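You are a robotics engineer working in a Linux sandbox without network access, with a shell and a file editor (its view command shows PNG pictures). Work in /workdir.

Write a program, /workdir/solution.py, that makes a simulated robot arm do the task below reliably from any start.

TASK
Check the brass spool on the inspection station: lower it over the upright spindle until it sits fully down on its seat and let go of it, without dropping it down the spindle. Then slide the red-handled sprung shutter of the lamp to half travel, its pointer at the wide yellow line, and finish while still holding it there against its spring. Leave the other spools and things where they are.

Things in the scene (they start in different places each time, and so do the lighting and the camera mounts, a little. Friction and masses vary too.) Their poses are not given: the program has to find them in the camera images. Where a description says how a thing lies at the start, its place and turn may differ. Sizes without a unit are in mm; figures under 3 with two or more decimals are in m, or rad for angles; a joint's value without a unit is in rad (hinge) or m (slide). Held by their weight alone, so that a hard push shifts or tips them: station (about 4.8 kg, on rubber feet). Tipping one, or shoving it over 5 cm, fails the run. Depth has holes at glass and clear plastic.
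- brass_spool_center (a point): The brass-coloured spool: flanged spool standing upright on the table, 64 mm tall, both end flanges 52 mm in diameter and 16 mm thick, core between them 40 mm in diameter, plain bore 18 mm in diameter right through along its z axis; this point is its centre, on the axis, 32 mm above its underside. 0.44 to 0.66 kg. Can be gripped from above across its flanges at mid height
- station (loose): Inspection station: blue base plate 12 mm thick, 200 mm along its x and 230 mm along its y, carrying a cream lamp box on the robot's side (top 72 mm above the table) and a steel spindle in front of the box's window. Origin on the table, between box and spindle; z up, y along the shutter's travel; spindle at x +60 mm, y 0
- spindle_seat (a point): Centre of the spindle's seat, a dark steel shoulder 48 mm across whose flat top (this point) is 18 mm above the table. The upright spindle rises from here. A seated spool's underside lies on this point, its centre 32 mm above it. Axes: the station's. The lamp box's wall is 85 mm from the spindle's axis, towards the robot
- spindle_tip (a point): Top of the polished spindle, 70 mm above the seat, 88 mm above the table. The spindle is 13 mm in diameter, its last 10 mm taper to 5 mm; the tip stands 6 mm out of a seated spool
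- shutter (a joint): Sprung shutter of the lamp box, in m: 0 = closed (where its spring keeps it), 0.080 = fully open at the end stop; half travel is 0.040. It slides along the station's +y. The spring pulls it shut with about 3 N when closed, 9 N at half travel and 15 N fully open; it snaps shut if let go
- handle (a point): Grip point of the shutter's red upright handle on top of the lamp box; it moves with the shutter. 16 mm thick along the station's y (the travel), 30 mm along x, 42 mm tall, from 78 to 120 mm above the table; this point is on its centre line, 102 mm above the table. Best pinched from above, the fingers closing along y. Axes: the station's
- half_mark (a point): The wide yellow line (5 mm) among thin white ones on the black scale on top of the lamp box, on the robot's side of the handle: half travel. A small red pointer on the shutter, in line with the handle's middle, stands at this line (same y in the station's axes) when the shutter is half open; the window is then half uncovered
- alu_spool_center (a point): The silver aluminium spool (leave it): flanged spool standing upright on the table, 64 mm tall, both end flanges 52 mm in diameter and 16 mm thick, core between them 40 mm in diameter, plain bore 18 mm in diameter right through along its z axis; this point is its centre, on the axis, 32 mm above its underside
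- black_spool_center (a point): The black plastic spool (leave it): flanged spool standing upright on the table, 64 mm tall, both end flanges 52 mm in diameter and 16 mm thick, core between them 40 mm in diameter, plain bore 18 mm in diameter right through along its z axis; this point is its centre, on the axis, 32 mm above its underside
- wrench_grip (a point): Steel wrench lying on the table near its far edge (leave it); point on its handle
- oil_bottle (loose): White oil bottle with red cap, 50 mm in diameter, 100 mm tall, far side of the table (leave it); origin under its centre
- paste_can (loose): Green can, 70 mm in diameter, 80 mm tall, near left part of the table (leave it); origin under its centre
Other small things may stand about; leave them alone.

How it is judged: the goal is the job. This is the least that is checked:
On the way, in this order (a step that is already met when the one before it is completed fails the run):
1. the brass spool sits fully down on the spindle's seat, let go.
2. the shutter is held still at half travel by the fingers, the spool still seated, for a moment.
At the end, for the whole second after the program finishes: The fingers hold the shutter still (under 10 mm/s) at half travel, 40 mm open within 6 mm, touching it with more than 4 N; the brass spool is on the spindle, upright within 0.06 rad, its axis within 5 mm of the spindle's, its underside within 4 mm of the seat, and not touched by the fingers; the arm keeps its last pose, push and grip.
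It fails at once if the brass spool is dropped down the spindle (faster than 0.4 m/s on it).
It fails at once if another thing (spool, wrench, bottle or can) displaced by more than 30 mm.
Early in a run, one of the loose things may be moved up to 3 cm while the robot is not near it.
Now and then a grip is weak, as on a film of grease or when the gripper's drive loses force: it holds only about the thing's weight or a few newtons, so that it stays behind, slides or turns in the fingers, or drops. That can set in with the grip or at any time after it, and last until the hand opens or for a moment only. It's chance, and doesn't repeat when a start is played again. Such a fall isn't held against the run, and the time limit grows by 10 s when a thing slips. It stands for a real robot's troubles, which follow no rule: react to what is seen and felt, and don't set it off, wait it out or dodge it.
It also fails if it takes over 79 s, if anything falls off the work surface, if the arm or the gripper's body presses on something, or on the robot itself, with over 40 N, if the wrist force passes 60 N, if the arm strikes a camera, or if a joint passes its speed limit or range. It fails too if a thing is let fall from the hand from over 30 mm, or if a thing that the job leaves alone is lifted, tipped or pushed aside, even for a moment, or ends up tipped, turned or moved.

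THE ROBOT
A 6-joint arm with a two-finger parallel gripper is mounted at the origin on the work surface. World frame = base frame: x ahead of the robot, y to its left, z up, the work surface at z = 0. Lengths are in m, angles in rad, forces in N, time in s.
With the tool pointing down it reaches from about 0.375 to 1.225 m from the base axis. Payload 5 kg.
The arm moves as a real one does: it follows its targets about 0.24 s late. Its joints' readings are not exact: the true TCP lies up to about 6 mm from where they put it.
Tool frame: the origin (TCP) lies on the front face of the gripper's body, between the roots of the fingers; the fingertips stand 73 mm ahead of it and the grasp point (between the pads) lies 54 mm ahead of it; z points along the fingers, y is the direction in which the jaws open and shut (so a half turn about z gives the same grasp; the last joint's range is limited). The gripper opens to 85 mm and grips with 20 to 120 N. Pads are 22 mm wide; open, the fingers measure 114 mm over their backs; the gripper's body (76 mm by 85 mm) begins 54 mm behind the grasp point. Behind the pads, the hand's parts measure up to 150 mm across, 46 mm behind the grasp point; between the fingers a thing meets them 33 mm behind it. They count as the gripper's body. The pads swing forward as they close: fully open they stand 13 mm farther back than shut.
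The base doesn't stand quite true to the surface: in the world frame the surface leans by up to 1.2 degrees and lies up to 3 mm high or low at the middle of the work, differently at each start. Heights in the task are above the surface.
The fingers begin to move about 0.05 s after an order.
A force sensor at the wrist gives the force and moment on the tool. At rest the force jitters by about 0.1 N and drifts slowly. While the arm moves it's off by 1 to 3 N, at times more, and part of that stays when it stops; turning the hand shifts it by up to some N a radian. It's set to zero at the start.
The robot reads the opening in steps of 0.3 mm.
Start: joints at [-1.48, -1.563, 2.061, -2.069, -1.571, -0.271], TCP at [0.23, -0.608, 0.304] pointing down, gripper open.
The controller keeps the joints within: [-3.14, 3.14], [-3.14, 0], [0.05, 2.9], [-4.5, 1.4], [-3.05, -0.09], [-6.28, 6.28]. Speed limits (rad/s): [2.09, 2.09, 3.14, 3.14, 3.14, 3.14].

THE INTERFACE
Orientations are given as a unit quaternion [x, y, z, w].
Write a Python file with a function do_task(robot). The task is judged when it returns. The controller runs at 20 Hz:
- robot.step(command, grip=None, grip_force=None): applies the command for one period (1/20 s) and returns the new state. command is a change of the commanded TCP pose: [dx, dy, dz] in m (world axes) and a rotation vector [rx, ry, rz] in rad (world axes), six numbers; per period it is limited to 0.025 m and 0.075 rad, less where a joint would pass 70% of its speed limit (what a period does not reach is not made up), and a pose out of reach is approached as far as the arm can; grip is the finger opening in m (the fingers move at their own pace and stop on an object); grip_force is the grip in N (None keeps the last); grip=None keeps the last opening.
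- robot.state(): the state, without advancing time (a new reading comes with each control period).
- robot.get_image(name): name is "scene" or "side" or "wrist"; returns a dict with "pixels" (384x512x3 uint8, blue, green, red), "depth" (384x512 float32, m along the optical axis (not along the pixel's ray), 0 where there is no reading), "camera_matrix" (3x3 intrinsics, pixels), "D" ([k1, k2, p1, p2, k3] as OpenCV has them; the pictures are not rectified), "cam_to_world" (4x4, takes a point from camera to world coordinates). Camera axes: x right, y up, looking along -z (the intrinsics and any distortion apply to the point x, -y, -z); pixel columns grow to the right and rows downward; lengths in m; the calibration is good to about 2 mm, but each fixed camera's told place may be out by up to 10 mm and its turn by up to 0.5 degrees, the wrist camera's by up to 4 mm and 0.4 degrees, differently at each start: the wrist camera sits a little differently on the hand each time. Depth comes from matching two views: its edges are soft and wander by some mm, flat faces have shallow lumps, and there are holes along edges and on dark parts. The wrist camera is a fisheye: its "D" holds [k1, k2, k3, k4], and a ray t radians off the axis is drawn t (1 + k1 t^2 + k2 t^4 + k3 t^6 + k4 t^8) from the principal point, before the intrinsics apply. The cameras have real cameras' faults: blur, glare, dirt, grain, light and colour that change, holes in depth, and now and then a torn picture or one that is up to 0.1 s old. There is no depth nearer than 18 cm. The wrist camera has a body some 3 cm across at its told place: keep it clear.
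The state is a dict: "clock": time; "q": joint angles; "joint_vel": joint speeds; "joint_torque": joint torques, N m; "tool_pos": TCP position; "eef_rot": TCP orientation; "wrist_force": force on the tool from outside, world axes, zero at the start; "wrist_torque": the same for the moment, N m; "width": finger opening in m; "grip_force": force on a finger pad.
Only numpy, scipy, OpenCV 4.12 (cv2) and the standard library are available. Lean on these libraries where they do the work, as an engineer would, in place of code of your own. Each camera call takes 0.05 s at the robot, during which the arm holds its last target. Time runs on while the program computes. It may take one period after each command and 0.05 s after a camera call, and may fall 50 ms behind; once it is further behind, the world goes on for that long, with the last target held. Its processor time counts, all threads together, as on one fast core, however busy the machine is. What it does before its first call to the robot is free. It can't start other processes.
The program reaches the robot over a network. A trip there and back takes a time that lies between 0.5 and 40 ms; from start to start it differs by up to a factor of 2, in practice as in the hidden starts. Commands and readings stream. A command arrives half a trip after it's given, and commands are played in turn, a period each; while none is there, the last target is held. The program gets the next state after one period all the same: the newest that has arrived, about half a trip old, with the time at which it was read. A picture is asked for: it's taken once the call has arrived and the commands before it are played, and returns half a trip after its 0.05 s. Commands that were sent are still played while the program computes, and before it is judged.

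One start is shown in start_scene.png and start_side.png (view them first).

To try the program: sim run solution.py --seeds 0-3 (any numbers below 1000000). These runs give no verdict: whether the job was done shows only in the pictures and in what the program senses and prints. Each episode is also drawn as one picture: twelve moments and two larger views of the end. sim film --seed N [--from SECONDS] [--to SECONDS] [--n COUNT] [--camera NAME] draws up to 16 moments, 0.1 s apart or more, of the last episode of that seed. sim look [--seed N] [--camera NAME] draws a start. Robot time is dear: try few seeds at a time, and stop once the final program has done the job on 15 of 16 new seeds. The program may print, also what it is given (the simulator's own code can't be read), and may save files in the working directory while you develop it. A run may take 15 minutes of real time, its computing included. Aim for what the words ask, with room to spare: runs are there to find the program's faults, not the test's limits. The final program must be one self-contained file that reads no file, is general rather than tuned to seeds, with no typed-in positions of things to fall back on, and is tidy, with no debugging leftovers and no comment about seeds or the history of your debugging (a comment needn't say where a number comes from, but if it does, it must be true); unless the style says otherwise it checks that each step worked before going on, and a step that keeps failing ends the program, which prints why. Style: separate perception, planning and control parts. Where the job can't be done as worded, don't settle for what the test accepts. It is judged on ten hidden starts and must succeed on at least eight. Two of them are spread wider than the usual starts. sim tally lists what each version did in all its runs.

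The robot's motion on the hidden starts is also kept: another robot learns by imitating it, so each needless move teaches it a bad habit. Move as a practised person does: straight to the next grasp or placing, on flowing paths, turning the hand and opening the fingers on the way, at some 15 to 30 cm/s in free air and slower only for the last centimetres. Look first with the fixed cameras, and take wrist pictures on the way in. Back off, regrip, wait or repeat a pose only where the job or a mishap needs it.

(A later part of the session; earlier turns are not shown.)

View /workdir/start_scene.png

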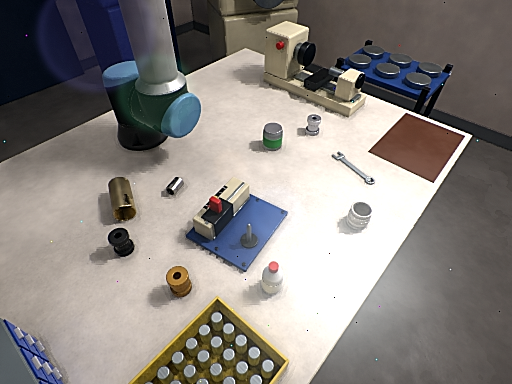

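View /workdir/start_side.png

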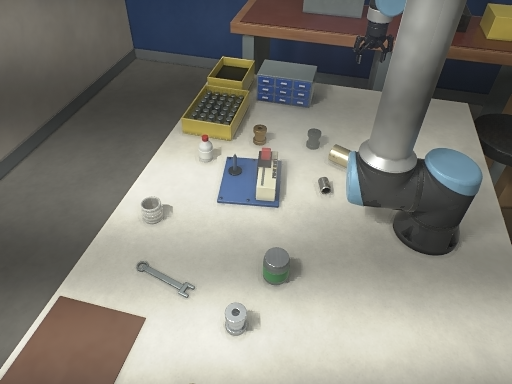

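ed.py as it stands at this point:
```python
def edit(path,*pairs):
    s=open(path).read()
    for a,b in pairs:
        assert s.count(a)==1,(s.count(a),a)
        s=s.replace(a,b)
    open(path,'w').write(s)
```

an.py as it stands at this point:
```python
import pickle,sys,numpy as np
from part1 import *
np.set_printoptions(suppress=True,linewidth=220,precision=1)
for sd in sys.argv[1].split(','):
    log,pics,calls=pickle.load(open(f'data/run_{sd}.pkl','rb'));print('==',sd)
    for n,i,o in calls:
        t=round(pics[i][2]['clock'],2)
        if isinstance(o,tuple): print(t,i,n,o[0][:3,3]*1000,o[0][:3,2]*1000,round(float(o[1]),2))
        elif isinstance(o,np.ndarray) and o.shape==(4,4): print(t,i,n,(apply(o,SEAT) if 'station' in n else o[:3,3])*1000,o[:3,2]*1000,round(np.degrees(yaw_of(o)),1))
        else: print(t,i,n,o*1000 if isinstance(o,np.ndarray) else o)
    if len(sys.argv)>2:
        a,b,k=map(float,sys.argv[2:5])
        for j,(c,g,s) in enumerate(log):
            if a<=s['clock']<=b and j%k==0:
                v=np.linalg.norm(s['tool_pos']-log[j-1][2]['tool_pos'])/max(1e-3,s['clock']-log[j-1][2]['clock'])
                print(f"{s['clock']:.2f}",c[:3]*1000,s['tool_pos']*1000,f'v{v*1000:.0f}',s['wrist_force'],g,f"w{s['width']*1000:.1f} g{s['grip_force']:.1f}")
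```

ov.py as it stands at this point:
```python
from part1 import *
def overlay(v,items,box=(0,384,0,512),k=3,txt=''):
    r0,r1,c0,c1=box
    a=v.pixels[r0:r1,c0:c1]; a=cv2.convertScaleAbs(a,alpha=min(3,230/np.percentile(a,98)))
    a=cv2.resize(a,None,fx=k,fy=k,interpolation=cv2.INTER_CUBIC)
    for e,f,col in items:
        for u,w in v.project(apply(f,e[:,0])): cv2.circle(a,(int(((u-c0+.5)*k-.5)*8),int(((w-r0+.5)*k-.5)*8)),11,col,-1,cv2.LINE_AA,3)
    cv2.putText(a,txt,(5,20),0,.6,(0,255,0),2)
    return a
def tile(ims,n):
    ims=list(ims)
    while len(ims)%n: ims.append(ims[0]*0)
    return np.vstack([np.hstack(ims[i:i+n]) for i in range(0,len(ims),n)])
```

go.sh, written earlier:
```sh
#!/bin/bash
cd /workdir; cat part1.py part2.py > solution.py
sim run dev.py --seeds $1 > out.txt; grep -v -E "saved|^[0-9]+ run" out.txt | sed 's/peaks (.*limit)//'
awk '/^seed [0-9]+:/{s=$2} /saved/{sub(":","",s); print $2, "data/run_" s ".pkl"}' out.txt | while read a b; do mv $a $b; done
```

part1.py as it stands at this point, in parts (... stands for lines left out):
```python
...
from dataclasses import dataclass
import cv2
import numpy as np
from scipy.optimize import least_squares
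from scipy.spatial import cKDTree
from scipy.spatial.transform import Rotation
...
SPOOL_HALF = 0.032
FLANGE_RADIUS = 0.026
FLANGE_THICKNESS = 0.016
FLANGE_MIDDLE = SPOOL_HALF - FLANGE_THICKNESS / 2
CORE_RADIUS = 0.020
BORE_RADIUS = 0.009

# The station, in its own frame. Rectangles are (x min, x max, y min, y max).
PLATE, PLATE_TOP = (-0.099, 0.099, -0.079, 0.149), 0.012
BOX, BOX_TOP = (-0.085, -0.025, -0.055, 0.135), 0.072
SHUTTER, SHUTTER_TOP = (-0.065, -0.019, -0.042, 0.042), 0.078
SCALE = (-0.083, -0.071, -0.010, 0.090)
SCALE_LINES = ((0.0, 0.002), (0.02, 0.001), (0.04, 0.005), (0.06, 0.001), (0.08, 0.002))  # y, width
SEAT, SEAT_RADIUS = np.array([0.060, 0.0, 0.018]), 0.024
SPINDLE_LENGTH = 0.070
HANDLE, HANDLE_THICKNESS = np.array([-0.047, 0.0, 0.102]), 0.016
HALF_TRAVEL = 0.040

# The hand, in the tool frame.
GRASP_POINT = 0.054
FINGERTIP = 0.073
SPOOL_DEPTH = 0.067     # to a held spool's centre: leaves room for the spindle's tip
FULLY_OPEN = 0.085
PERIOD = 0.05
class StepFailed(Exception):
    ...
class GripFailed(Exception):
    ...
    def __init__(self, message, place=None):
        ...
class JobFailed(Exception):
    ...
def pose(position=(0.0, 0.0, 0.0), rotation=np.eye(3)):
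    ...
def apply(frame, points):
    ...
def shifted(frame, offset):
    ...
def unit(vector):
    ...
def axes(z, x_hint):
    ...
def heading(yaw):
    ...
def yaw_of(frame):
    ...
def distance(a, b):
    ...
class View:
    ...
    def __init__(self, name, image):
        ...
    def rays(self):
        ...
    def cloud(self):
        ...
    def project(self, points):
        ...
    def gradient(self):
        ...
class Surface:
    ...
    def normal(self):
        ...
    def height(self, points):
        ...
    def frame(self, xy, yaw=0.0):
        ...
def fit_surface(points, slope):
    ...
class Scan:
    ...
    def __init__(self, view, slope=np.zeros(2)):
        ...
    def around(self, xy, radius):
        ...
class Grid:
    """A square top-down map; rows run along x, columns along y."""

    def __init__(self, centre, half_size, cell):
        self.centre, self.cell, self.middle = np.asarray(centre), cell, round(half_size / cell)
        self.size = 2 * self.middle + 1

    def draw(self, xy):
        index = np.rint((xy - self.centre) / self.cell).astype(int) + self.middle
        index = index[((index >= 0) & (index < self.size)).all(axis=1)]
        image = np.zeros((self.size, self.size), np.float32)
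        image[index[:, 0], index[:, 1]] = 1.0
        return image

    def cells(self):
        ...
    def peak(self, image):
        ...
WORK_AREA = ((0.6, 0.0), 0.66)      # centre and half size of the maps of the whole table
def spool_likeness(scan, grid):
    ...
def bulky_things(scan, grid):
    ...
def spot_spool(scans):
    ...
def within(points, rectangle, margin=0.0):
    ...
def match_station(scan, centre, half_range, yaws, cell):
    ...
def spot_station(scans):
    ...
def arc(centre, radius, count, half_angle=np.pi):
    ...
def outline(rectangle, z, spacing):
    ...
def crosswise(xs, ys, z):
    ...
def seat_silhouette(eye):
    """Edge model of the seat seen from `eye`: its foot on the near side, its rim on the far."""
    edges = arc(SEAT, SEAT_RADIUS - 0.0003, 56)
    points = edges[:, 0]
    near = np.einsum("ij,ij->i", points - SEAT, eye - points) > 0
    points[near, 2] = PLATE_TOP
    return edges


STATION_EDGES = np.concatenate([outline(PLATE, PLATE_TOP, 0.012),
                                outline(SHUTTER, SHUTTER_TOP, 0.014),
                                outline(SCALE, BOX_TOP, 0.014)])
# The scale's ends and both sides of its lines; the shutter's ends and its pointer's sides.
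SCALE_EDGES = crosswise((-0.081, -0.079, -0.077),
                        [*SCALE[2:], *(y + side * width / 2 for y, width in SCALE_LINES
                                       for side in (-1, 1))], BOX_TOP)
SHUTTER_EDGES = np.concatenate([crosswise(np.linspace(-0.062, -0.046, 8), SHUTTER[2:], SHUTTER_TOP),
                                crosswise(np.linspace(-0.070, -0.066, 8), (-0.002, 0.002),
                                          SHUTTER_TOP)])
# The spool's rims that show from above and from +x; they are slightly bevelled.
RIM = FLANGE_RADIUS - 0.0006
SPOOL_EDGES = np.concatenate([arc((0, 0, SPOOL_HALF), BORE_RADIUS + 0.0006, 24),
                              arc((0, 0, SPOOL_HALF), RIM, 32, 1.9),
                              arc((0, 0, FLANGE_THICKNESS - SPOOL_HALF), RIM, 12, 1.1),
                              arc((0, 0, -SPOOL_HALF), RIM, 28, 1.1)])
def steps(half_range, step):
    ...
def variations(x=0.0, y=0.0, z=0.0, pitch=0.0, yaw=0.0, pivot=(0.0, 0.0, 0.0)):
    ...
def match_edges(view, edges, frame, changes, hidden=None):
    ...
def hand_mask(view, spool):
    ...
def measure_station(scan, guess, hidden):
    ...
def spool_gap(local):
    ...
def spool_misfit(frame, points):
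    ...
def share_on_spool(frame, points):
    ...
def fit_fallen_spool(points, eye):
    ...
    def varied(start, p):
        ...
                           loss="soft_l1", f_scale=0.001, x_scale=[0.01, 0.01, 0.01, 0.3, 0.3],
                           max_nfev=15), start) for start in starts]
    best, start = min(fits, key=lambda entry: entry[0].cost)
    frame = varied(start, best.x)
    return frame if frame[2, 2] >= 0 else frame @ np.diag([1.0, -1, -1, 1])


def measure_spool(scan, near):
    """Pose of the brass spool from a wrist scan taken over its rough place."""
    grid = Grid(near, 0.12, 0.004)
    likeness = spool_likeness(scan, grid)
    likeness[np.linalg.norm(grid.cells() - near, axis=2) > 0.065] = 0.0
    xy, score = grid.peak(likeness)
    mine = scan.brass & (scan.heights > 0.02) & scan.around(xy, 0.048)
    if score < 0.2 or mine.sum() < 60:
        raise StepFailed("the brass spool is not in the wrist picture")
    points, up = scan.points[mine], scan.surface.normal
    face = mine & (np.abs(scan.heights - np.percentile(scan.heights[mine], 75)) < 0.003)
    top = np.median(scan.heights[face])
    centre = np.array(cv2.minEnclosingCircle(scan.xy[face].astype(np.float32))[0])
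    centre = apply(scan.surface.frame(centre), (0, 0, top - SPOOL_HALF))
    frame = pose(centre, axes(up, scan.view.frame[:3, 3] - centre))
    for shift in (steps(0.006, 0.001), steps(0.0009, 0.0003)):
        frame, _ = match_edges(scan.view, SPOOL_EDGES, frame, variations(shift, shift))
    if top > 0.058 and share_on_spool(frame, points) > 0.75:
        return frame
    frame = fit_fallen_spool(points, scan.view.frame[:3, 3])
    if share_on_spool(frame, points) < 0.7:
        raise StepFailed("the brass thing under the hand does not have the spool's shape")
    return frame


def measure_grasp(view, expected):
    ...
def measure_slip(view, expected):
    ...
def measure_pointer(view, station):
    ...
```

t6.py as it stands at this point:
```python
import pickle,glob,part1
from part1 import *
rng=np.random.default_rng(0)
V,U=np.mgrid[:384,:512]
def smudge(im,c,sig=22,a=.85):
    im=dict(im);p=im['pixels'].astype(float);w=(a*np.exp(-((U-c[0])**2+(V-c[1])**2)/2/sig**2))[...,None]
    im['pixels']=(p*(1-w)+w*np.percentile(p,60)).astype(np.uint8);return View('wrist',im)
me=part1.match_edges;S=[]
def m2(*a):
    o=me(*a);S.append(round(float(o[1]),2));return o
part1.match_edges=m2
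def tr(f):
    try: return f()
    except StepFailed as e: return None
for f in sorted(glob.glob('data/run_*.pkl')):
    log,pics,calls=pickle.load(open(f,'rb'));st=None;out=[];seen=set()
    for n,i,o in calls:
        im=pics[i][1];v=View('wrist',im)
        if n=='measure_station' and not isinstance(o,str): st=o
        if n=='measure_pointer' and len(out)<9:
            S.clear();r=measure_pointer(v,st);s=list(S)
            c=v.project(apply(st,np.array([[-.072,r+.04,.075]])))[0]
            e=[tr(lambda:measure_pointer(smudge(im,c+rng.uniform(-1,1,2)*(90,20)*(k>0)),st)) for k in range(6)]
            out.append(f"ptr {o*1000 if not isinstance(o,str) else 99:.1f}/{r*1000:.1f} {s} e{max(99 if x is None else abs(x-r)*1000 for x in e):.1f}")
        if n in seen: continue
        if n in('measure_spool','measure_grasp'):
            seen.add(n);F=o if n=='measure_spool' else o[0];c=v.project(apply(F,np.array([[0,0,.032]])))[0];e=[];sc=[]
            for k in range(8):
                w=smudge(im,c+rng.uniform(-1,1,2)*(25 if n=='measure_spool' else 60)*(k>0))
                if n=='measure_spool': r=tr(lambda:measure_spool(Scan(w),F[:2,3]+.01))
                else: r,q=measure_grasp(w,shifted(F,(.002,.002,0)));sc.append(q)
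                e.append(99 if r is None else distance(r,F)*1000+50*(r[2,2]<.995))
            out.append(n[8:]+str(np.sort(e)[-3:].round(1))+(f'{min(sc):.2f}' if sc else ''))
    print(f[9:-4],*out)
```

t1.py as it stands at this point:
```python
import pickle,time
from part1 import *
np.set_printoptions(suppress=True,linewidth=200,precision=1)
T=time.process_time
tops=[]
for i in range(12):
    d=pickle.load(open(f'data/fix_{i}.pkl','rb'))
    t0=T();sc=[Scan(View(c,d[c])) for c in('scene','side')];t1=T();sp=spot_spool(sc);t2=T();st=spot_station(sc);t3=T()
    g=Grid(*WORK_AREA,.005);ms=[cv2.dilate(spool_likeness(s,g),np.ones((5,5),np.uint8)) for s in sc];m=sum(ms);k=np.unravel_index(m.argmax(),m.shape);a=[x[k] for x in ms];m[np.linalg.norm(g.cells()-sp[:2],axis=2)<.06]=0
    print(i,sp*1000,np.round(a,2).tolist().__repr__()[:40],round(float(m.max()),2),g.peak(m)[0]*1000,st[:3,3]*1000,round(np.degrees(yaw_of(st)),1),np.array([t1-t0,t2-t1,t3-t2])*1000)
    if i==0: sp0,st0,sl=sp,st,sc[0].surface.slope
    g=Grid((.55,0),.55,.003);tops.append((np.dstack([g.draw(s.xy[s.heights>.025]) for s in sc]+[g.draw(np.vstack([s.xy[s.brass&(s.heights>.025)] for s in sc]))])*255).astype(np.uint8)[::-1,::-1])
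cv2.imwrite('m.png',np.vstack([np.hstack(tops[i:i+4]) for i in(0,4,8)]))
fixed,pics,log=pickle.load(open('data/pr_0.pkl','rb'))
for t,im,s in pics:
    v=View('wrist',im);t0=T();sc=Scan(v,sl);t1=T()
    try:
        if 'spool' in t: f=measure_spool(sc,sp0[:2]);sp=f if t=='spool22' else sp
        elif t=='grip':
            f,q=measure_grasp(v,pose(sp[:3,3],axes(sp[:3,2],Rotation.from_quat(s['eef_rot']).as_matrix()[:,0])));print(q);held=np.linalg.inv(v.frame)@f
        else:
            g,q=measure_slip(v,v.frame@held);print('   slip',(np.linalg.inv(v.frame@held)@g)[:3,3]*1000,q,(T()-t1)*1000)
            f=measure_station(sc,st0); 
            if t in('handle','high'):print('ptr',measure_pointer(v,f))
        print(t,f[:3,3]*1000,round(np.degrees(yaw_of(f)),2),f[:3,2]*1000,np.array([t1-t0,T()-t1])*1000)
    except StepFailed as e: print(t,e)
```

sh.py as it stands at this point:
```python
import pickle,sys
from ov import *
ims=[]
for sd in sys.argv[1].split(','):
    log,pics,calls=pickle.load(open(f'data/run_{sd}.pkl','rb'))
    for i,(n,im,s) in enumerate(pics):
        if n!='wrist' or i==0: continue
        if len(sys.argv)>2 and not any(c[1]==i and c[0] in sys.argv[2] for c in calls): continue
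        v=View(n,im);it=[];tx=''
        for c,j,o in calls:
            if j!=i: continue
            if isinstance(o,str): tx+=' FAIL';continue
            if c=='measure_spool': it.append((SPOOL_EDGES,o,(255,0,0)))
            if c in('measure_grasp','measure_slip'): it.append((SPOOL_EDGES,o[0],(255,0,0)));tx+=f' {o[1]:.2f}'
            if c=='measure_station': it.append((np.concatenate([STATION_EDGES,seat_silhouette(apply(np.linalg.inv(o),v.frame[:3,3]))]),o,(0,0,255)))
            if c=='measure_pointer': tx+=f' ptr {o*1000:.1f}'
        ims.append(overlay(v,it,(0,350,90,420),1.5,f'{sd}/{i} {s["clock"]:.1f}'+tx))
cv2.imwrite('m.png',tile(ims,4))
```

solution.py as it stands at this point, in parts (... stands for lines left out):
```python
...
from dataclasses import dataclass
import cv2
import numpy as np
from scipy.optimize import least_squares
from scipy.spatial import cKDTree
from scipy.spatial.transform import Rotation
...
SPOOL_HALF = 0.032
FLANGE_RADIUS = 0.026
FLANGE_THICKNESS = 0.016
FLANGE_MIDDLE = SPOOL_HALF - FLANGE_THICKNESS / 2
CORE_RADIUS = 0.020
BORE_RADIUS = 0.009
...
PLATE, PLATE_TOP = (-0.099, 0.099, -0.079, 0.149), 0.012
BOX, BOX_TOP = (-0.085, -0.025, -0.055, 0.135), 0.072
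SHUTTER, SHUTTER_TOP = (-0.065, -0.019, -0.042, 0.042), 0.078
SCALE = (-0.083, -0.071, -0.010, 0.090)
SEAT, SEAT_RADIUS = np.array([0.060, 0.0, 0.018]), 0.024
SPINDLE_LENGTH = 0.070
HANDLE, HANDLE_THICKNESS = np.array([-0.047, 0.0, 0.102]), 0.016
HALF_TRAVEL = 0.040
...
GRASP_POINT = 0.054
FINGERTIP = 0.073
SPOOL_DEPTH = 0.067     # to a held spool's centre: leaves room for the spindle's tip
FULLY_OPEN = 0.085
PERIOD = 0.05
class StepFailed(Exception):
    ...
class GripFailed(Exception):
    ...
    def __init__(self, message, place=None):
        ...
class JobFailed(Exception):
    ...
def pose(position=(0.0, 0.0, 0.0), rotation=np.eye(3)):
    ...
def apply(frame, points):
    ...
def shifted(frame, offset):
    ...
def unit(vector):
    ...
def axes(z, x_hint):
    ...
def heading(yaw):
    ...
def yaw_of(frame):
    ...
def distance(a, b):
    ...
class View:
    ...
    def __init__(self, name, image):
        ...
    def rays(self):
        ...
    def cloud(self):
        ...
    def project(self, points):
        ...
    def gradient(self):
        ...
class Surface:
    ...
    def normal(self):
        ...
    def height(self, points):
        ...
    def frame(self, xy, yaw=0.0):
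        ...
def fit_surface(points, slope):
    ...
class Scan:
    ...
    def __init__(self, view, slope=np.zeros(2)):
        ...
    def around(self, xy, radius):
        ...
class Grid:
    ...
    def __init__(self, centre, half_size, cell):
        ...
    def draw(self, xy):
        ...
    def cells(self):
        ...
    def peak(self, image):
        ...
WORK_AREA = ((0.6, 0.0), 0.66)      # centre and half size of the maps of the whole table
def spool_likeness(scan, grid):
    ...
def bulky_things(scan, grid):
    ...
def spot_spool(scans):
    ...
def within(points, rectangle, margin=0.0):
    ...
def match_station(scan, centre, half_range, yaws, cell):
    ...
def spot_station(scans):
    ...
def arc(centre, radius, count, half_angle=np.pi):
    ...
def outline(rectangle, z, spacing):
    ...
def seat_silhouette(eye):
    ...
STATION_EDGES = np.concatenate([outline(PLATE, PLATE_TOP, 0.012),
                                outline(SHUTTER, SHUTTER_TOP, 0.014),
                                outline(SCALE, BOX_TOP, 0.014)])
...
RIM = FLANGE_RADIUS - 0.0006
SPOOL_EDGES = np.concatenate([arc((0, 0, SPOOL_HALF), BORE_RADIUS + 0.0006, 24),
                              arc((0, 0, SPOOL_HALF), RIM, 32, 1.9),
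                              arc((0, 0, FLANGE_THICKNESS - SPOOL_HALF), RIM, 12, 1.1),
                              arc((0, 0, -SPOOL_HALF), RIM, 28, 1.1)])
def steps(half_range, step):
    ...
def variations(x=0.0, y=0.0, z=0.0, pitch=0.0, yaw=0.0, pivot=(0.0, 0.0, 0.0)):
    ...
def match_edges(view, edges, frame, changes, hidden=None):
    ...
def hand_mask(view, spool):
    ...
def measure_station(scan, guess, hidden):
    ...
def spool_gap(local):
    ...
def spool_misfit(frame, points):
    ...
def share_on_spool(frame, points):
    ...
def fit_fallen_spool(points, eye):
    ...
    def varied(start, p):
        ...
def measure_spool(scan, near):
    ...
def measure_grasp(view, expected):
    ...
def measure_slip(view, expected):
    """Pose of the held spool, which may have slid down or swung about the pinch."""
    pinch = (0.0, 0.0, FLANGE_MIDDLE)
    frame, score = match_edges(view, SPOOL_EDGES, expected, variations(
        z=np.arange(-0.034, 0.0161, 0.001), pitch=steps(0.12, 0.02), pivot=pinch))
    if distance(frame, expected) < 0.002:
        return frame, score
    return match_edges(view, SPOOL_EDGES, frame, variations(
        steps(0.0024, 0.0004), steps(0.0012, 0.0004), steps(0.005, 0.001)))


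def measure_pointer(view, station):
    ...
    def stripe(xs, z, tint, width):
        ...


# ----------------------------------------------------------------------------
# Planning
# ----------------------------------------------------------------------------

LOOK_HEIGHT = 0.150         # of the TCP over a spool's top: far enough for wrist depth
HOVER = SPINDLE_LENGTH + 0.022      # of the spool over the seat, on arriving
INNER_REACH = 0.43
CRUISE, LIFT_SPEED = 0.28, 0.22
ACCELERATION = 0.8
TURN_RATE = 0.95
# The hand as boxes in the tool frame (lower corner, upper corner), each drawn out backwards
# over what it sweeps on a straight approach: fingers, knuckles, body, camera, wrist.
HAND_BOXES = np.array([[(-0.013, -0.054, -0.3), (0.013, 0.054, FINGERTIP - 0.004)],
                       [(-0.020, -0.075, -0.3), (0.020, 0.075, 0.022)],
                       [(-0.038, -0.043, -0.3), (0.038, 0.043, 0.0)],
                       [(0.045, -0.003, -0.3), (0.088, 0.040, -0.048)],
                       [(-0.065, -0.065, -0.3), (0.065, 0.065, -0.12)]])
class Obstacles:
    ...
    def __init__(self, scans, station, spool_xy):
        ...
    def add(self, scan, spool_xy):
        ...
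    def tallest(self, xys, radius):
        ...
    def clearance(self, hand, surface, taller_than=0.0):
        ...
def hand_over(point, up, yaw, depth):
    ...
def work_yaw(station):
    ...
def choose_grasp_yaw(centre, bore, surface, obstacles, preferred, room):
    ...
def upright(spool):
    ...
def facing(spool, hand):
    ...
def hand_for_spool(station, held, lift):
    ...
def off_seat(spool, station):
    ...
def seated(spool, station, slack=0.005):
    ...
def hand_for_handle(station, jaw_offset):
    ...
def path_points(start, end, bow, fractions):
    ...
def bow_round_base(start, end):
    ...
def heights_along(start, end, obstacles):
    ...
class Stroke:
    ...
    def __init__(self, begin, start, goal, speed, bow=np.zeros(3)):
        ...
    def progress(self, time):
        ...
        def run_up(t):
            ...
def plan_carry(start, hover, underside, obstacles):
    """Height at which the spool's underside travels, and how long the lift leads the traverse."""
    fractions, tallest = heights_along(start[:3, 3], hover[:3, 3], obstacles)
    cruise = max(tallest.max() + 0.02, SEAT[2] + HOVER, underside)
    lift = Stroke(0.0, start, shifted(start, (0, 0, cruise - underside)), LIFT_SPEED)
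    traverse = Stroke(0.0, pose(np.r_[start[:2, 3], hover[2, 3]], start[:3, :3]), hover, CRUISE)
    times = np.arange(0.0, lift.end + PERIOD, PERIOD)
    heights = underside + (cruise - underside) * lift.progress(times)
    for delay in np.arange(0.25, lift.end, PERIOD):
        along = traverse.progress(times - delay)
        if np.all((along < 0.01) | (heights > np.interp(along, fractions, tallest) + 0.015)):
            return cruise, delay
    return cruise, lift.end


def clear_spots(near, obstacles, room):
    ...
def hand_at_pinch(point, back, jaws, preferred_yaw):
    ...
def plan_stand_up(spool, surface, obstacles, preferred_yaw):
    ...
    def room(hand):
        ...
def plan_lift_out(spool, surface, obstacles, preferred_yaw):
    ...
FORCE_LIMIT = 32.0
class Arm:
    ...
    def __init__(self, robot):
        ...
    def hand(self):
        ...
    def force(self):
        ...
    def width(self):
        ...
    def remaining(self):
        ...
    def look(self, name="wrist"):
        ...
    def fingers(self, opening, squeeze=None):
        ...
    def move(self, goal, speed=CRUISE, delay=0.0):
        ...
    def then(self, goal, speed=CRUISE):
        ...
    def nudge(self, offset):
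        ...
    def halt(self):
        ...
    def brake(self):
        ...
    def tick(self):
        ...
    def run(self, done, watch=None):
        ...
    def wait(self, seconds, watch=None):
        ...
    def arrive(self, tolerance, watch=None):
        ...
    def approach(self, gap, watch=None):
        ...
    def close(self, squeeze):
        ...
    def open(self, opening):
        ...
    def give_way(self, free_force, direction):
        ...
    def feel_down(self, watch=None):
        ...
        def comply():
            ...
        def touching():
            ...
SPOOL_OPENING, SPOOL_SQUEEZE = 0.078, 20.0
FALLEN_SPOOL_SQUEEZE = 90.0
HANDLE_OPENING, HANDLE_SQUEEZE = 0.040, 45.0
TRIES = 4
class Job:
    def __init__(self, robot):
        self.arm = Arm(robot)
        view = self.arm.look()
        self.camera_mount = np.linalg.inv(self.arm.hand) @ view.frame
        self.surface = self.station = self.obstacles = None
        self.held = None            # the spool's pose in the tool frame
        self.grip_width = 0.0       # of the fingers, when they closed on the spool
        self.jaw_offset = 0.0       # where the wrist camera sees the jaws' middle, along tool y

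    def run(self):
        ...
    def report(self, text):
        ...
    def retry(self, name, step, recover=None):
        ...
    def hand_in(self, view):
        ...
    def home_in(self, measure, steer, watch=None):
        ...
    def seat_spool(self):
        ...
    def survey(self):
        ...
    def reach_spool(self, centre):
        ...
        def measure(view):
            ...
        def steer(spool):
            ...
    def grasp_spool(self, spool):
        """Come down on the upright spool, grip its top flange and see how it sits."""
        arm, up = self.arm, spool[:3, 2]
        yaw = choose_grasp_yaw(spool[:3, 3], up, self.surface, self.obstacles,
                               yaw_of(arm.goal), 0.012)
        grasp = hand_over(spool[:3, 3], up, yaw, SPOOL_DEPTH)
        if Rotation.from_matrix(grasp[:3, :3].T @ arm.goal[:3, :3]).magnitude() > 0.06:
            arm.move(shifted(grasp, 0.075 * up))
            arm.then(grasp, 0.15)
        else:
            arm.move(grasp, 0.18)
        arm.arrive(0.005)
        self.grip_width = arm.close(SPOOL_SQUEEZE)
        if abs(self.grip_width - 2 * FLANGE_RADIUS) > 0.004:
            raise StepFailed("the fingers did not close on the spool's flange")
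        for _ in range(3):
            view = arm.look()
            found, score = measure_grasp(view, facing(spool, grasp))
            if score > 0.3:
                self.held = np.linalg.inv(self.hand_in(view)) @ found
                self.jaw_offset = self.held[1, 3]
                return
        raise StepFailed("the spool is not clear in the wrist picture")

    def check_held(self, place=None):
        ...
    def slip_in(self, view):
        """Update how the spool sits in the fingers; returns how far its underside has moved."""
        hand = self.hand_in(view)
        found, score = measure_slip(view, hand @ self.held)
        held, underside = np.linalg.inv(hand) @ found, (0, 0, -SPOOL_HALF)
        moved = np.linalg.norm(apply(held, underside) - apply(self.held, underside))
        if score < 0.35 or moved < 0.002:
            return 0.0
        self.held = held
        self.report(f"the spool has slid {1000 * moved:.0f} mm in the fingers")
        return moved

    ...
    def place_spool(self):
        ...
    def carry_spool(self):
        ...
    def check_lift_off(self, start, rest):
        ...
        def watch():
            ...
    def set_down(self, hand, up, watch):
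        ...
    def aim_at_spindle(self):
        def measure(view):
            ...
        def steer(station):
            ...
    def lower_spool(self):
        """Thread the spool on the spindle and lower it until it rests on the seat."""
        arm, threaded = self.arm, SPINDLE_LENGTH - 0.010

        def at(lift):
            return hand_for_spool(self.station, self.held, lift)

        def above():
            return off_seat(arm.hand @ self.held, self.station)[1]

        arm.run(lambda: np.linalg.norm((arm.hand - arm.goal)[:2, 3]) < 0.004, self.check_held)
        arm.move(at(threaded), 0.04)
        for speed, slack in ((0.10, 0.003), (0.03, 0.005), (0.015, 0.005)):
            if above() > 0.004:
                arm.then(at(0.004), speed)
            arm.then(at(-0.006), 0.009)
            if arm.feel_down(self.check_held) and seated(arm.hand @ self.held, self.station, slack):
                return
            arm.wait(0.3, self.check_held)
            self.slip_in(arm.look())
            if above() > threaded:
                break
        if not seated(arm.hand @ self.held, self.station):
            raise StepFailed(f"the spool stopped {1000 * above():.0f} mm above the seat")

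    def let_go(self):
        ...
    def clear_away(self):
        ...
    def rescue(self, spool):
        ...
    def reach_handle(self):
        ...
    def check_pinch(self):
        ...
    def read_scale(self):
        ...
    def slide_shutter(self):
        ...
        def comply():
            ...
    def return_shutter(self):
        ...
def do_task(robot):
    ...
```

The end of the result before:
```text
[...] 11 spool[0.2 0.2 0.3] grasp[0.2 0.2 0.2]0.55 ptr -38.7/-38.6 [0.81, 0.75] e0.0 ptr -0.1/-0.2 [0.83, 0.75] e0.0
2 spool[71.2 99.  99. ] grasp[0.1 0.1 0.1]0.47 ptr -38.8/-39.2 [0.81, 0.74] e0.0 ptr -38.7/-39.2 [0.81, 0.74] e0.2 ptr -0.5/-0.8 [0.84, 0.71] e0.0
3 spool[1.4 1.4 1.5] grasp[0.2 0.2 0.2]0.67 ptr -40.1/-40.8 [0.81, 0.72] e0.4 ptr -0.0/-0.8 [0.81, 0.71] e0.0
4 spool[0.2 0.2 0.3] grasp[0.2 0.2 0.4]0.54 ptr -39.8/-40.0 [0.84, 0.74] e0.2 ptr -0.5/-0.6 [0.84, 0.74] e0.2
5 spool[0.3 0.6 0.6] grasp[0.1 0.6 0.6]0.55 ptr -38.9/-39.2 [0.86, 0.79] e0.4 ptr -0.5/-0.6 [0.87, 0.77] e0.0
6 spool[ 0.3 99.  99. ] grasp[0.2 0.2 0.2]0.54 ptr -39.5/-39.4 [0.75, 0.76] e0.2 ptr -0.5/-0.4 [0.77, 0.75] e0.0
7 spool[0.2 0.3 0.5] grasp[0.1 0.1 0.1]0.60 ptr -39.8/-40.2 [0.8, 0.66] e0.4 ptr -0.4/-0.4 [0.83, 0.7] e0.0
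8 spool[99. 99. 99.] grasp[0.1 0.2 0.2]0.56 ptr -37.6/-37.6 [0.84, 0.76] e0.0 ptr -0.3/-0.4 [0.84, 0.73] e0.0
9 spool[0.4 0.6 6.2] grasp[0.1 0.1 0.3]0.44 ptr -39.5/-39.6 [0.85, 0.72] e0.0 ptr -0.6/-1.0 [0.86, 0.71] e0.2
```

```bash
cd /workdir; python3 - <<'E'
from ed import edit
edit('part1.py',
('''def measure_spool(scan, near):
    """Pose of the brass spool from a wrist scan taken over its rough place."""
    grid = Grid(near, 0.12, 0.004)
    likeness = spool_likeness(scan, grid)
    likeness[np.linalg.norm(grid.cells() - near, axis=2) > 0.065] = 0.0
    xy, score = grid.peak(likeness)
    mine = scan.brass & (scan.heights > 0.02) & scan.around(xy, 0.048)
    if score < 0.2 or mine.sum() < 60:
        raise StepFailed("the brass spool is not in the wrist picture")
''','''def spool_points(scan, near):
    """Mask of the most brass-like, spool-sized thing near a place.

    Shape outlines it, as dirt or glare may take its colour; colour only parts it from a
    larger thing that it touches.
    """
    grid = Grid(near, 0.14, 0.004)
    tall = (scan.heights > 0.03) & scan.around(near, 0.135)
    count, labels = cv2.connectedComponents(
        cv2.dilate(grid.draw(scan.xy[tall]), np.ones((2, 2), np.uint8)).astype(np.uint8))
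    label = np.zeros(len(tall), int)
    label[tall] = labels[tuple(grid.index(scan.xy[tall]).T)]
    choices = []
    for thing in (label == i for i in range(1, count)):
        merit = scan.brass[thing].mean()
        if np.ptp(scan.xy[thing], axis=0).max() > 0.09:
            thing, merit = thing & scan.brass, merit - 0.5
        if thing.sum() >= 100:
            away = np.linalg.norm(scan.xy[thing].mean(axis=0) - near)
            if away < 0.06:
                choices.append((merit - 8 * away, thing))
    if not choices:
        raise StepFailed("the brass spool is not in the wrist picture")
    return max(choices, key=lambda choice: choice[0])[1]


def measure_spool(scan, near):
    """Pose of the brass spool from a wrist scan taken over its rough place."""
    mine = spool_points(scan, near)
'''),
("""    def draw(self, xy):
        index = np.rint((xy - self.centre) / self.cell).astype(int) + self.middle
""","""    def index(self, xy):
        return np.rint((xy - self.centre) / self.cell).astype(int) + self.middle

    def draw(self, xy):
        index = self.index(xy)
"""),
("SCALE_LINES = ((0.0, 0.002), (0.02, 0.001), (0.04, 0.005), (0.06, 0.001), (0.08, 0.002))  # y, width","SCALE_LINES = {0.0: 0.002, 0.02: 0.001, 0.04: 0.005, 0.06: 0.001, 0.08: 0.002}     # y: width"),
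("in SCALE_LINES\n","in SCALE_LINES.items()\n"))
E
python3 t6.py | cut -c1-70
cat > t7.py <<'E'
import pickle,glob,time
from part1 import *
for f in sorted(glob.glob('data/run_*.pkl')):
    log,pics,calls=pickle.load(open(f,'rb'));out=[]
    for n,i,o in calls:
        if n=='measure_spool' and not isinstance(o,str):
            sc=Scan(View('wrist',pics[i][1]));e=[];t=time.process_time()
            for d in[(0,0),(.04,0),(-.04,0),(0,.04),(0,-.04)]:
                try: e.append(distance(measure_spool(sc,o[:2,3]+d),o)*1000)
                except StepFailed: e.append(99)
            out.append(f"{'U' if o[2,2]>.9 else 'L'}{max(e):.1f}({(time.process_time()-t)*200:.0f}ms)")
    print(f[9:-4],*out)
E
OMP_NUM_THREADS=1 python3 t7.py
```

```text
0 spool[0.1 0.1 0.1] grasp[0.1 0.2 0.4]0.45 ptr 3.6/3.6 [0.77, 0.7] e0
1 spool[0.3 0.3 0.3] grasp[0.1 0.3 0.3]0.51 ptr -39.2/-39.2 [0.78, 0.7
10 spool[0.3 1.4 1.4] grasp[0.3 0.3 0.3]0.50 ptr -40.1/-40.4 [0.83, 0.
104 spool[0.2 0.2 0.2] grasp[0.2 0.2 0.2]0.56 ptr 99.0/-38.6 [0.81, 0.
11 spool[0.2 0.2 0.2] grasp[0.2 0.2 0.2]0.55 ptr -38.7/-38.6 [0.81, 0.
2 spool[0. 0. 0.] grasp[0.1 0.1 0.1]0.47 ptr -38.8/-39.2 [0.81, 0.74] 
3 spool[1.4 1.4 1.4] grasp[0.2 0.2 0.2]0.67 ptr -40.1/-40.8 [0.81, 0.7
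4 spool[0.1 0.1 0.2] grasp[0.2 0.2 0.4]0.54 ptr -39.8/-40.0 [0.84, 0.7
5 spool[0.6 0.6 0.6] grasp[0.1 0.6 0.6]0.55 ptr -38.9/-39.2 [0.86, 0.7
6 spool[0.3 0.3 0.3] grasp[0.2 0.2 0.2]0.54 ptr -39.5/-39.4 [0.75, 0.7
7 spool[0.1 0.2 0.8] grasp[0.1 0.1 0.1]0.60 ptr -39.8/-40.2 [0.8, 0.66
8 spool[0.2 0.2 0.2] grasp[0.1 0.2 0.2]0.56 ptr -37.6/-37.6 [0.84, 0.7
9 spool[0.5 0.5 0.8] grasp[0.1 0.1 0.3]0.44 ptr -39.5/-39.6 [0.85, 0.7
0 U0.1(4ms) U0.3(3ms)
1 U0.2(3ms) U0.2(3ms) U0.2(4ms) U0.0(4ms) L0.5(44ms) L0.3(44ms) U0.1(4ms) U0.0(4ms)
10 U0.0(4ms) U0.3(3ms) L0.1(46ms) L0.1(42ms) L0.2(43ms) L0.1(44ms) U0.2(3ms) U0.0(3ms)
104 U0.2(3ms) U0.1(3ms)
11 U0.2(3ms) U0.1(3ms) U0.0(3ms) U0.2(3ms)
2 U0.0(3ms) U0.0(3ms)
3 U0.1(3ms) U0.0(3ms) U0.0(3ms) U0.0(3ms)
4 U0.1(3ms) U0.0(3ms) U0.1(3ms) U0.0(3ms)
5 U0.3(3ms) U0.1(3ms)
6 U0.0(3ms) U0.2(3ms) L0.2(42ms) L0.1(45ms) U0.2(4ms) U0.2(3ms)
7 U0.1(4ms) U0.0(3ms)
8 U0.2(3ms) U0.2(3ms) U0.0(3ms) U0.1(3ms)
9 U0.2(3ms) U0.1(3ms) U0.1(3ms) U0.0(3ms) L0.1(45ms) L0.3(42ms) L0.5(43ms) L0.5(43ms) U0.3(3ms) U0.2(3ms)
```

```bash
cd /workdir; cat > inject.py <<'E'
ms=NS['measure_station'];n=[0]
def bad(*a):
    n[0]+=1;f=ms(*a)
    return NS['shifted'](f,(0.004,.0095,0)) if n[0]<=2 else f
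NS['measure_station']=bad
E
./go.sh 104-104; rm inject.py; awk 'length>100{print FNR}' solution.py
```

```text
seed 104: ran (16.21 s, 0.25 s of it while the program computed)
  : {'wrist_N': 49.06, 'joint_speed': 0.41}
  printed:
    5.82 [ 572.5 -145.6  205.7] [  0.6 -29.3   4.4] 0.049469
      5.9 s  the spool has slid 22 mm in the fingers
      6.2 s  the spool has slid 7 mm in the fingers
    7.33 [ 575.5 -115.6  204.7] [-2.2  7.5 41.9] 0.049469
    7.38 [ 576.2 -115.8  204. ] [-0.4 11.2 54.2] 0.049469
    7.43 [ 576.4 -115.8  204.1] [-1.9  9.1 41.1] 0.049469
    7.48 [ 576.  -115.7  204.5] [-1.6  6.9 28.1] 0.049469
      8.0 s  the spool has slid 8 mm in the fingers
      8.0 s  placing the spool, try 1: the spool stopped 69 mm above the seat
     11.1 s  the spool is seated
     14.4 s  holding the shutter, its pointer +0.2 mm from the yellow line
seed 104 drawn, picture: /workdir/pics/film_54_104.png
```

```bash
cd /workdir; python3 an.py 104 5.2 6.3 1 | sed -n '7,14p;22,60p'; python3 sh.py 104 "measure_slip"
```

View /workdir/m.png

```text
3.14 4 choose_grasp_yaw 2.897395912781363
4.5 5 measure_grasp [ 598.5 -304.2   30.5] [  0.6 -18.6 999.8] 0.65
4.97 6 measure_slip [ 597.7 -303.8   45.2] [  2.8 -20.4 999.8] 0.63
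5.92 7 measure_slip [ 573.9 -136.4  118.9] [-108.4   24.7  993.8] 0.57
5.92 7 measure_station [ 559.1 -119.7   18.1] [  2.4 -20.5 999.8] -13.6
6.18 8 measure_slip [ 571.  -105.8  119.6] [-201.6   46.8  978.4] 0.58
6.18 8 measure_station [ 558.3 -119.5   17.9] [  2.7 -20.6 999.8] -13.1
7.95 9 measure_slip [ 566.  -113.4  118.4] [-113.4    6.5  993.5] 0.61
5.22 [-2.4 13.7  6.3] [ 597.  -290.9  161.7] v205 [-1.1 -1.3 -5.1] 0.0 w50.0 g21.5
5.27 [-2.4 13.7  3.3] [ 595.7 -283.1  170.4] v235 [-0.6 -1.3 -7.4] 0.0 w49.5 g42.2
5.32 [-2.4 13.8  0.9] [ 594.3 -273.8  179.3] v258 [-1.2 -2.3 -6.6] 0.0 w49.5 g42.2
5.37 [-2.4 13.8 -0.1] [ 592.6 -263.   187. ] v268 [-0.6 -1.9 -5.7] 0.0 w49.5 g42.3
5.42 [-2.4 13.8 -0.2] [ 590.8 -251.2  193.2] v270 [-0.1 -1.2 -5.3] 0.0 w49.5 g42.3
5.47 [-2.4 13.8 -0.2] [ 588.7 -238.7  197.8] v269 [ 0.1  0.1 -5.7] 0.0 w49.5 g42.3
5.52 [-2.4 13.8 -0.2] [ 586.4 -225.6  200.9] v271 [-0.4 -0.6 -6.7] 0.0 w49.5 g42.3
5.57 [-2.4 13.8 -0.2] [ 584.2 -212.3  202.9] v274 [-0.2 -0.7 -6.3] 0.0 w49.5 g42.3
5.62 [-2.3 13.6 -0.2] [ 581.8 -198.9  204.2] v274 [ 0.4  0.1 -6.4] 0.0 w49.5 g42.3
5.67 [-2.1 12.3 -0.1] [ 579.5 -185.2  205. ] v277 [-0.3 -0.7 -6.1] 0.0 w49.5 g42.3
5.72 [-1.7 10.  -0.1] [ 577.1 -171.6  205.4] v277 [-0.7 -0.2 -5.9] 0.0 w49.5 g42.3
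5.77 [-1.2  7.  -0.1] [ 574.8 -158.2  205.6] v272 [-0.7  0.9 -6.4] 0.0 w49.5 g42.3
5.82 [-0.7  4.1 -0. ] [ 572.5 -145.6  205.7] v257 [  0.6 -29.3   4.4] 0.0 w49.5 g43.9
5.87 [-0.3  1.6 -0. ] [ 571.5 -135.7  207.2] v201 [10.6 -1.9  3.7] 0.0 w49.5 g43.4
6.03 [0.1 0.  0.2] [ 566.8 -110.2  206.6] v164 [ 9.5  1.4 -2.5] 0.0 w49.5 g42.4
6.08 [ 0.6 -1.4  1.3] [ 566.  -106.3  206.5] v80 [ 8.8  0.4 -1.7] 0.0 w49.5 g42.6
6.12 [ 1.3 -3.   2.8] [ 565.4 -103.7  206.5] v53 [ 9.1 -0.8 -2.8] 0.0 w49.5 g42.4
6.28 [ 1.8 -4.   3.7] [ 565.3 -101.5  208. ] v17 [ 8.   7.1 -4.2] 0.0 w49.5 g42.0
```

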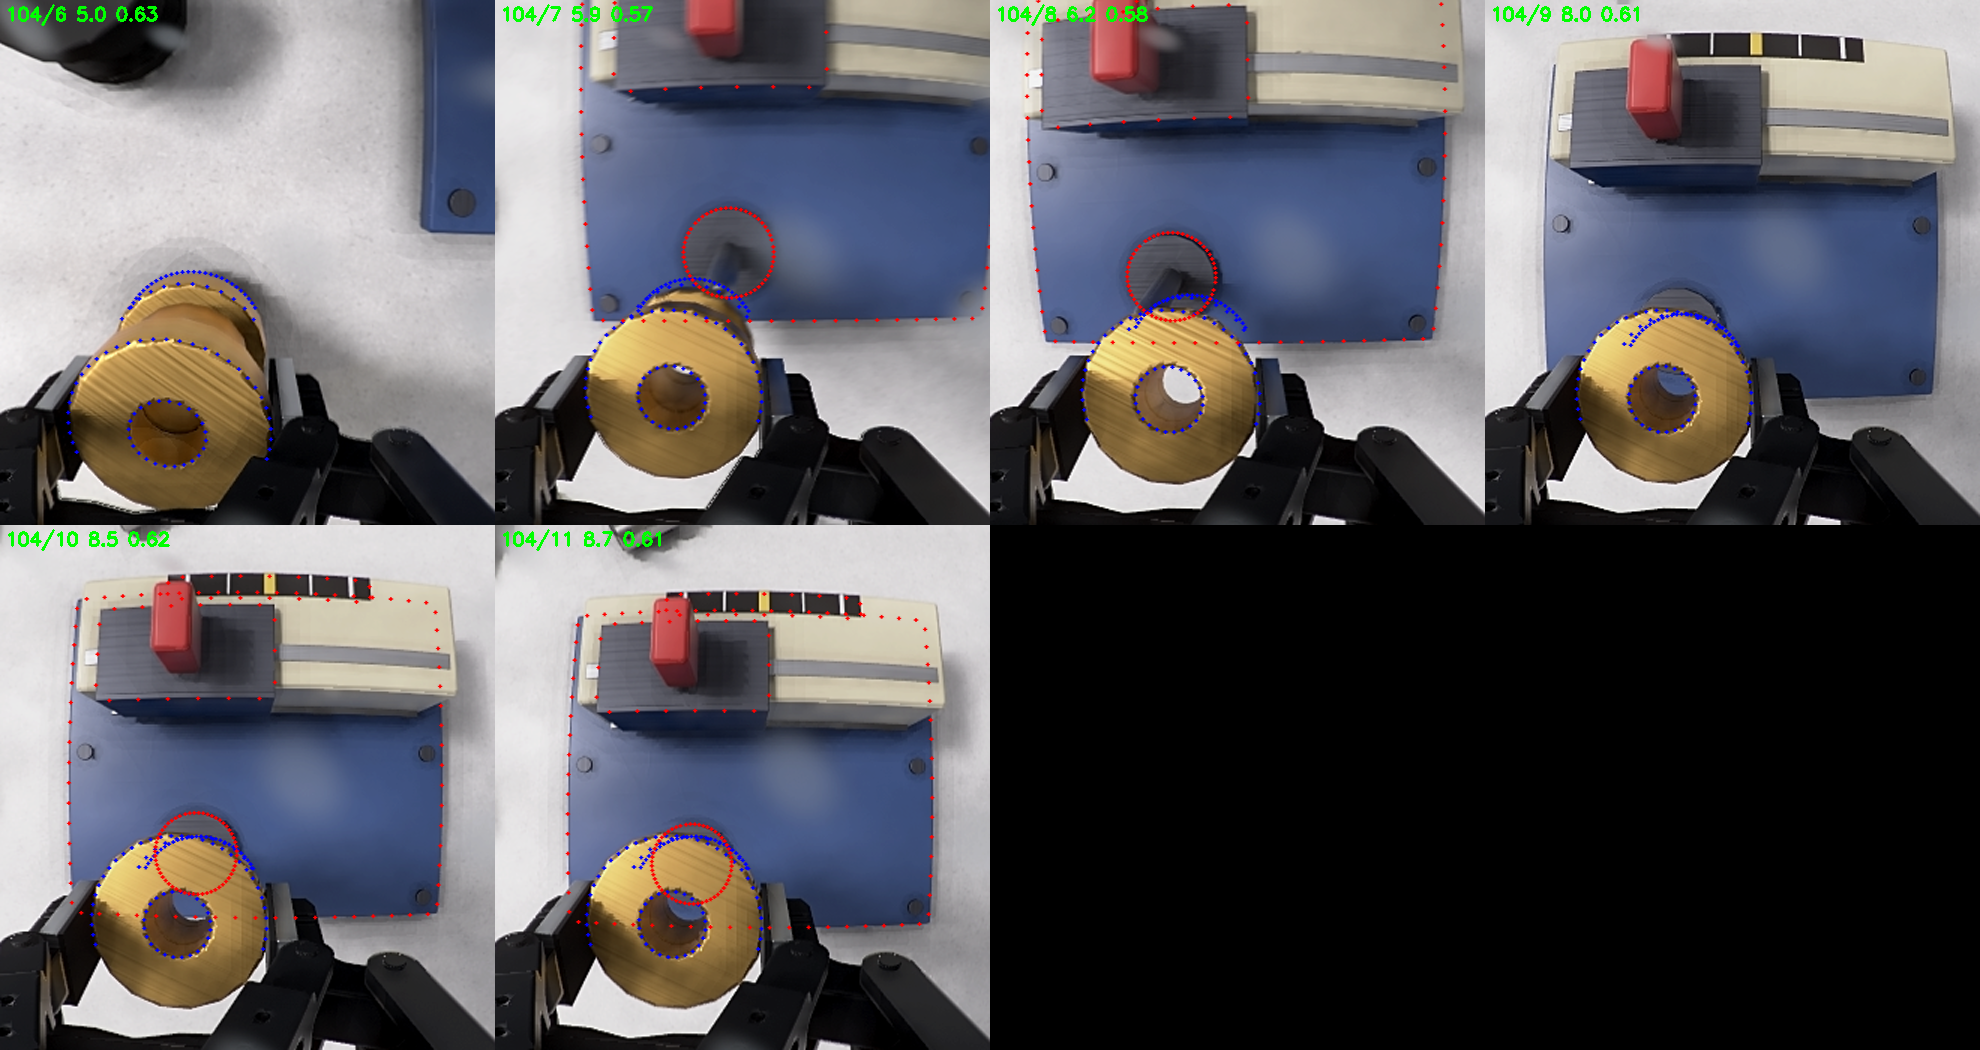

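```bash
cd /workdir; python3 - <<'E'
from ed import edit
edit('part1.py',
("""    frame, score = match_edges(view, SPOOL_EDGES, expected, variations(
        z=np.arange(-0.034, 0.0161, 0.001), pitch=steps(0.12, 0.02), pivot=pinch))
    if distance(frame, expected) < 0.002:
        return frame, score
    return match_edges(view, SPOOL_EDGES, frame, variations(
        steps(0.0024, 0.0004), steps(0.0012, 0.0004), steps(0.005, 0.001)))
""","""    slides = np.arange(-0.034, 0.0161, 0.001)
    frame, score = match_edges(view, SPOOL_EDGES, expected,
                               variations(z=slides, pitch=steps(0.12, 0.02), pivot=pinch))
    if distance(frame, expected) < 0.002:
        return frame, score
    for changes in (variations(z=steps(0.005, 0.001), pitch=steps(0.4, 0.02), pivot=pinch),
                    variations(steps(0.0024, 0.0004), steps(0.0012, 0.0004), steps(0.005, 0.001))):
        frame, score = match_edges(view, SPOOL_EDGES, frame, changes)
    return frame, score
"""))
edit('part2.py',
("HOVER = SPINDLE_LENGTH + 0.022      # of the spool over the seat, on arriving\n","HEADROOM = 0.035            # under a carried spool: more than it can slide and still be held\nHOVER = SPINDLE_LENGTH + HEADROOM\n"),
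("max(tallest.max() + 0.02, SEAT","max(tallest.max() + HEADROOM, SEAT"),
("        self.jaw_offset = 0.0 ","        self.slid = False           # whether it has moved in the fingers since\n        self.jaw_offset = 0.0 "),
("                self.jaw_offset = self.held[1, 3]\n","                self.jaw_offset, self.slid = self.held[1, 3], False\n"),
("        self.held = held\n","        self.held, self.slid = held, True\n"),
("        arm.move(at(threaded), 0.04)\n","        arm.move(at(threaded), 0.02 if self.slid else 0.04)\n"),
("""            if above() > 0.004:
                arm.then(at(0.004), speed)
""","""            creep = 0.010 if self.slid else 0.004
            if above() > creep:
                arm.then(at(creep), speed)
"""))
E
cat part1.py part2.py > solution.py; awk 'length>100{print FNR}' solution.py
cat > t8.py <<'E'
import pickle
from ov import *
log,pics,calls=pickle.load(open('data/run_104.pkl','rb'))
g=[c for c in calls if c[0]=='measure_grasp'][0];h=np.linalg.inv(View('wrist',pics[g[1]][1]).frame)@g[2][0]
for i in range(6,12):
    v=View('wrist',pics[i][1]);f,q=measure_slip(v,v.frame@h);h=np.linalg.inv(v.frame)@f;print(i,(f[:3,3]*1000).round(1),f[:3,2].round(2),q)
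E
python3 t8.py; sim run solution.py --seeds 200-207 | sed 's/peaks (.*limit)//' | tee v2.txt
```

```text
6 [ 597.7 -303.8   45.2] [ 0.   -0.02  1.  ] 0.63064057
7 [ 576.3 -136.5  121.4] [-0.2   0.05  0.98] 0.67307687
8 [ 571.2 -105.8  119.8] [-0.22  0.05  0.97] 0.5734203
9 [ 566.  -113.4  118.5] [-0.11  0.01  0.99] 0.6131558
10 [ 565.4 -113.5  135.3] [-0.09  0.    1.  ] 0.6207199
11 [ 563.9 -113.2  141. ] [-0.05 -0.01  1.  ] 0.60950464
seed 200: ran (13.69 s, 0.2 s of it while the program computed)
  : {'wrist_N': 10.26, 'joint_speed': 0.43}
  printed:
      9.2 s  the spool is seated
     12.4 s  holding the shutter, its pointer -0.2 mm from the yellow line
seed 201: ran (17.12 s, 0.25 s of it while the program computed)
  : {'wrist_N': 17.08, 'joint_speed': 0.42}
  printed:
      4.3 s  seating the spool, try 1: the fingers did not close on the spool's flange
     12.5 s  the spool is seated
     15.8 s  holding the shutter, its pointer -0.2 mm from the yellow line
seed 202: ran (13.06 s, 0.21 s of it while the program computed)
  : {'wrist_N': 12.72, 'joint_speed': 0.45}
  printed:
      8.6 s  the spool is seated
     11.8 s  holding the shutter, its pointer -0.4 mm from the yellow line
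seed 203: ran (14.56 s, 0.21 s of it while the program computed)
  : {'wrist_N': 13.57, 'joint_speed': 0.44}
  printed:
     10.1 s  the spool is seated
     13.3 s  holding the shutter, its pointer -0.4 mm from the yellow line
seed 204: ran (13.46 s, 0.13 s of it while the program computed)
  : {'wrist_N': 14.23, 'joint_speed': 0.4}
  printed:
      8.8 s  the spool is seated
     12.2 s  holding the shutter, its pointer +0.0 mm from the yellow line
seed 205: ran (13.37 s, 0.14 s of it while the program computed)
  : {'wrist_N': 13.62, 'joint_speed': 0.41}
  printed:
      8.8 s  the spool is seated
     12.1 s  holding the shutter, its pointer -0.6 mm from the yellow line
seed 206: ran (16.57 s, 0.13 s of it while the program computed)
  : {'wrist_N': 16.02, 'joint_speed': 0.37}
  printed:
      4.8 s  the spool has slid 19 mm in the fingers
      4.8 s  seating the spool, try 1: the spool slipped out of the fingers
     11.9 s  the spool is seated
     15.3 s  holding the shutter, its pointer -0.6 mm from the yellow line
seed 207: ran (13.14 s, 0.2 s of it while the program computed)
  : {'wrist_N': 11.66, 'joint_speed': 0.41}
  printed:
      8.6 s  the spool is seated
     11.8 s  holding the shutter, its pointer -0.6 mm from the yellow line
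seed 200 drawn, picture: /workdir/pics/film_62_200.png
seed 201 drawn, picture: /workdir/pics/film_62_201.png
seed 202 drawn, picture: /workdir/pics/film_62_202.png
seed 203 drawn, picture: /workdir/pics/film_62_203.png
seed 204 drawn, picture: /workdir/pics/film_62_204.png
seed 205 drawn, picture: /workdir/pics/film_62_205.png
seed 206 drawn, picture: /workdir/pics/film_62_206.png
seed 207 drawn, picture: /workdir/pics/film_62_207.png
8 run
```

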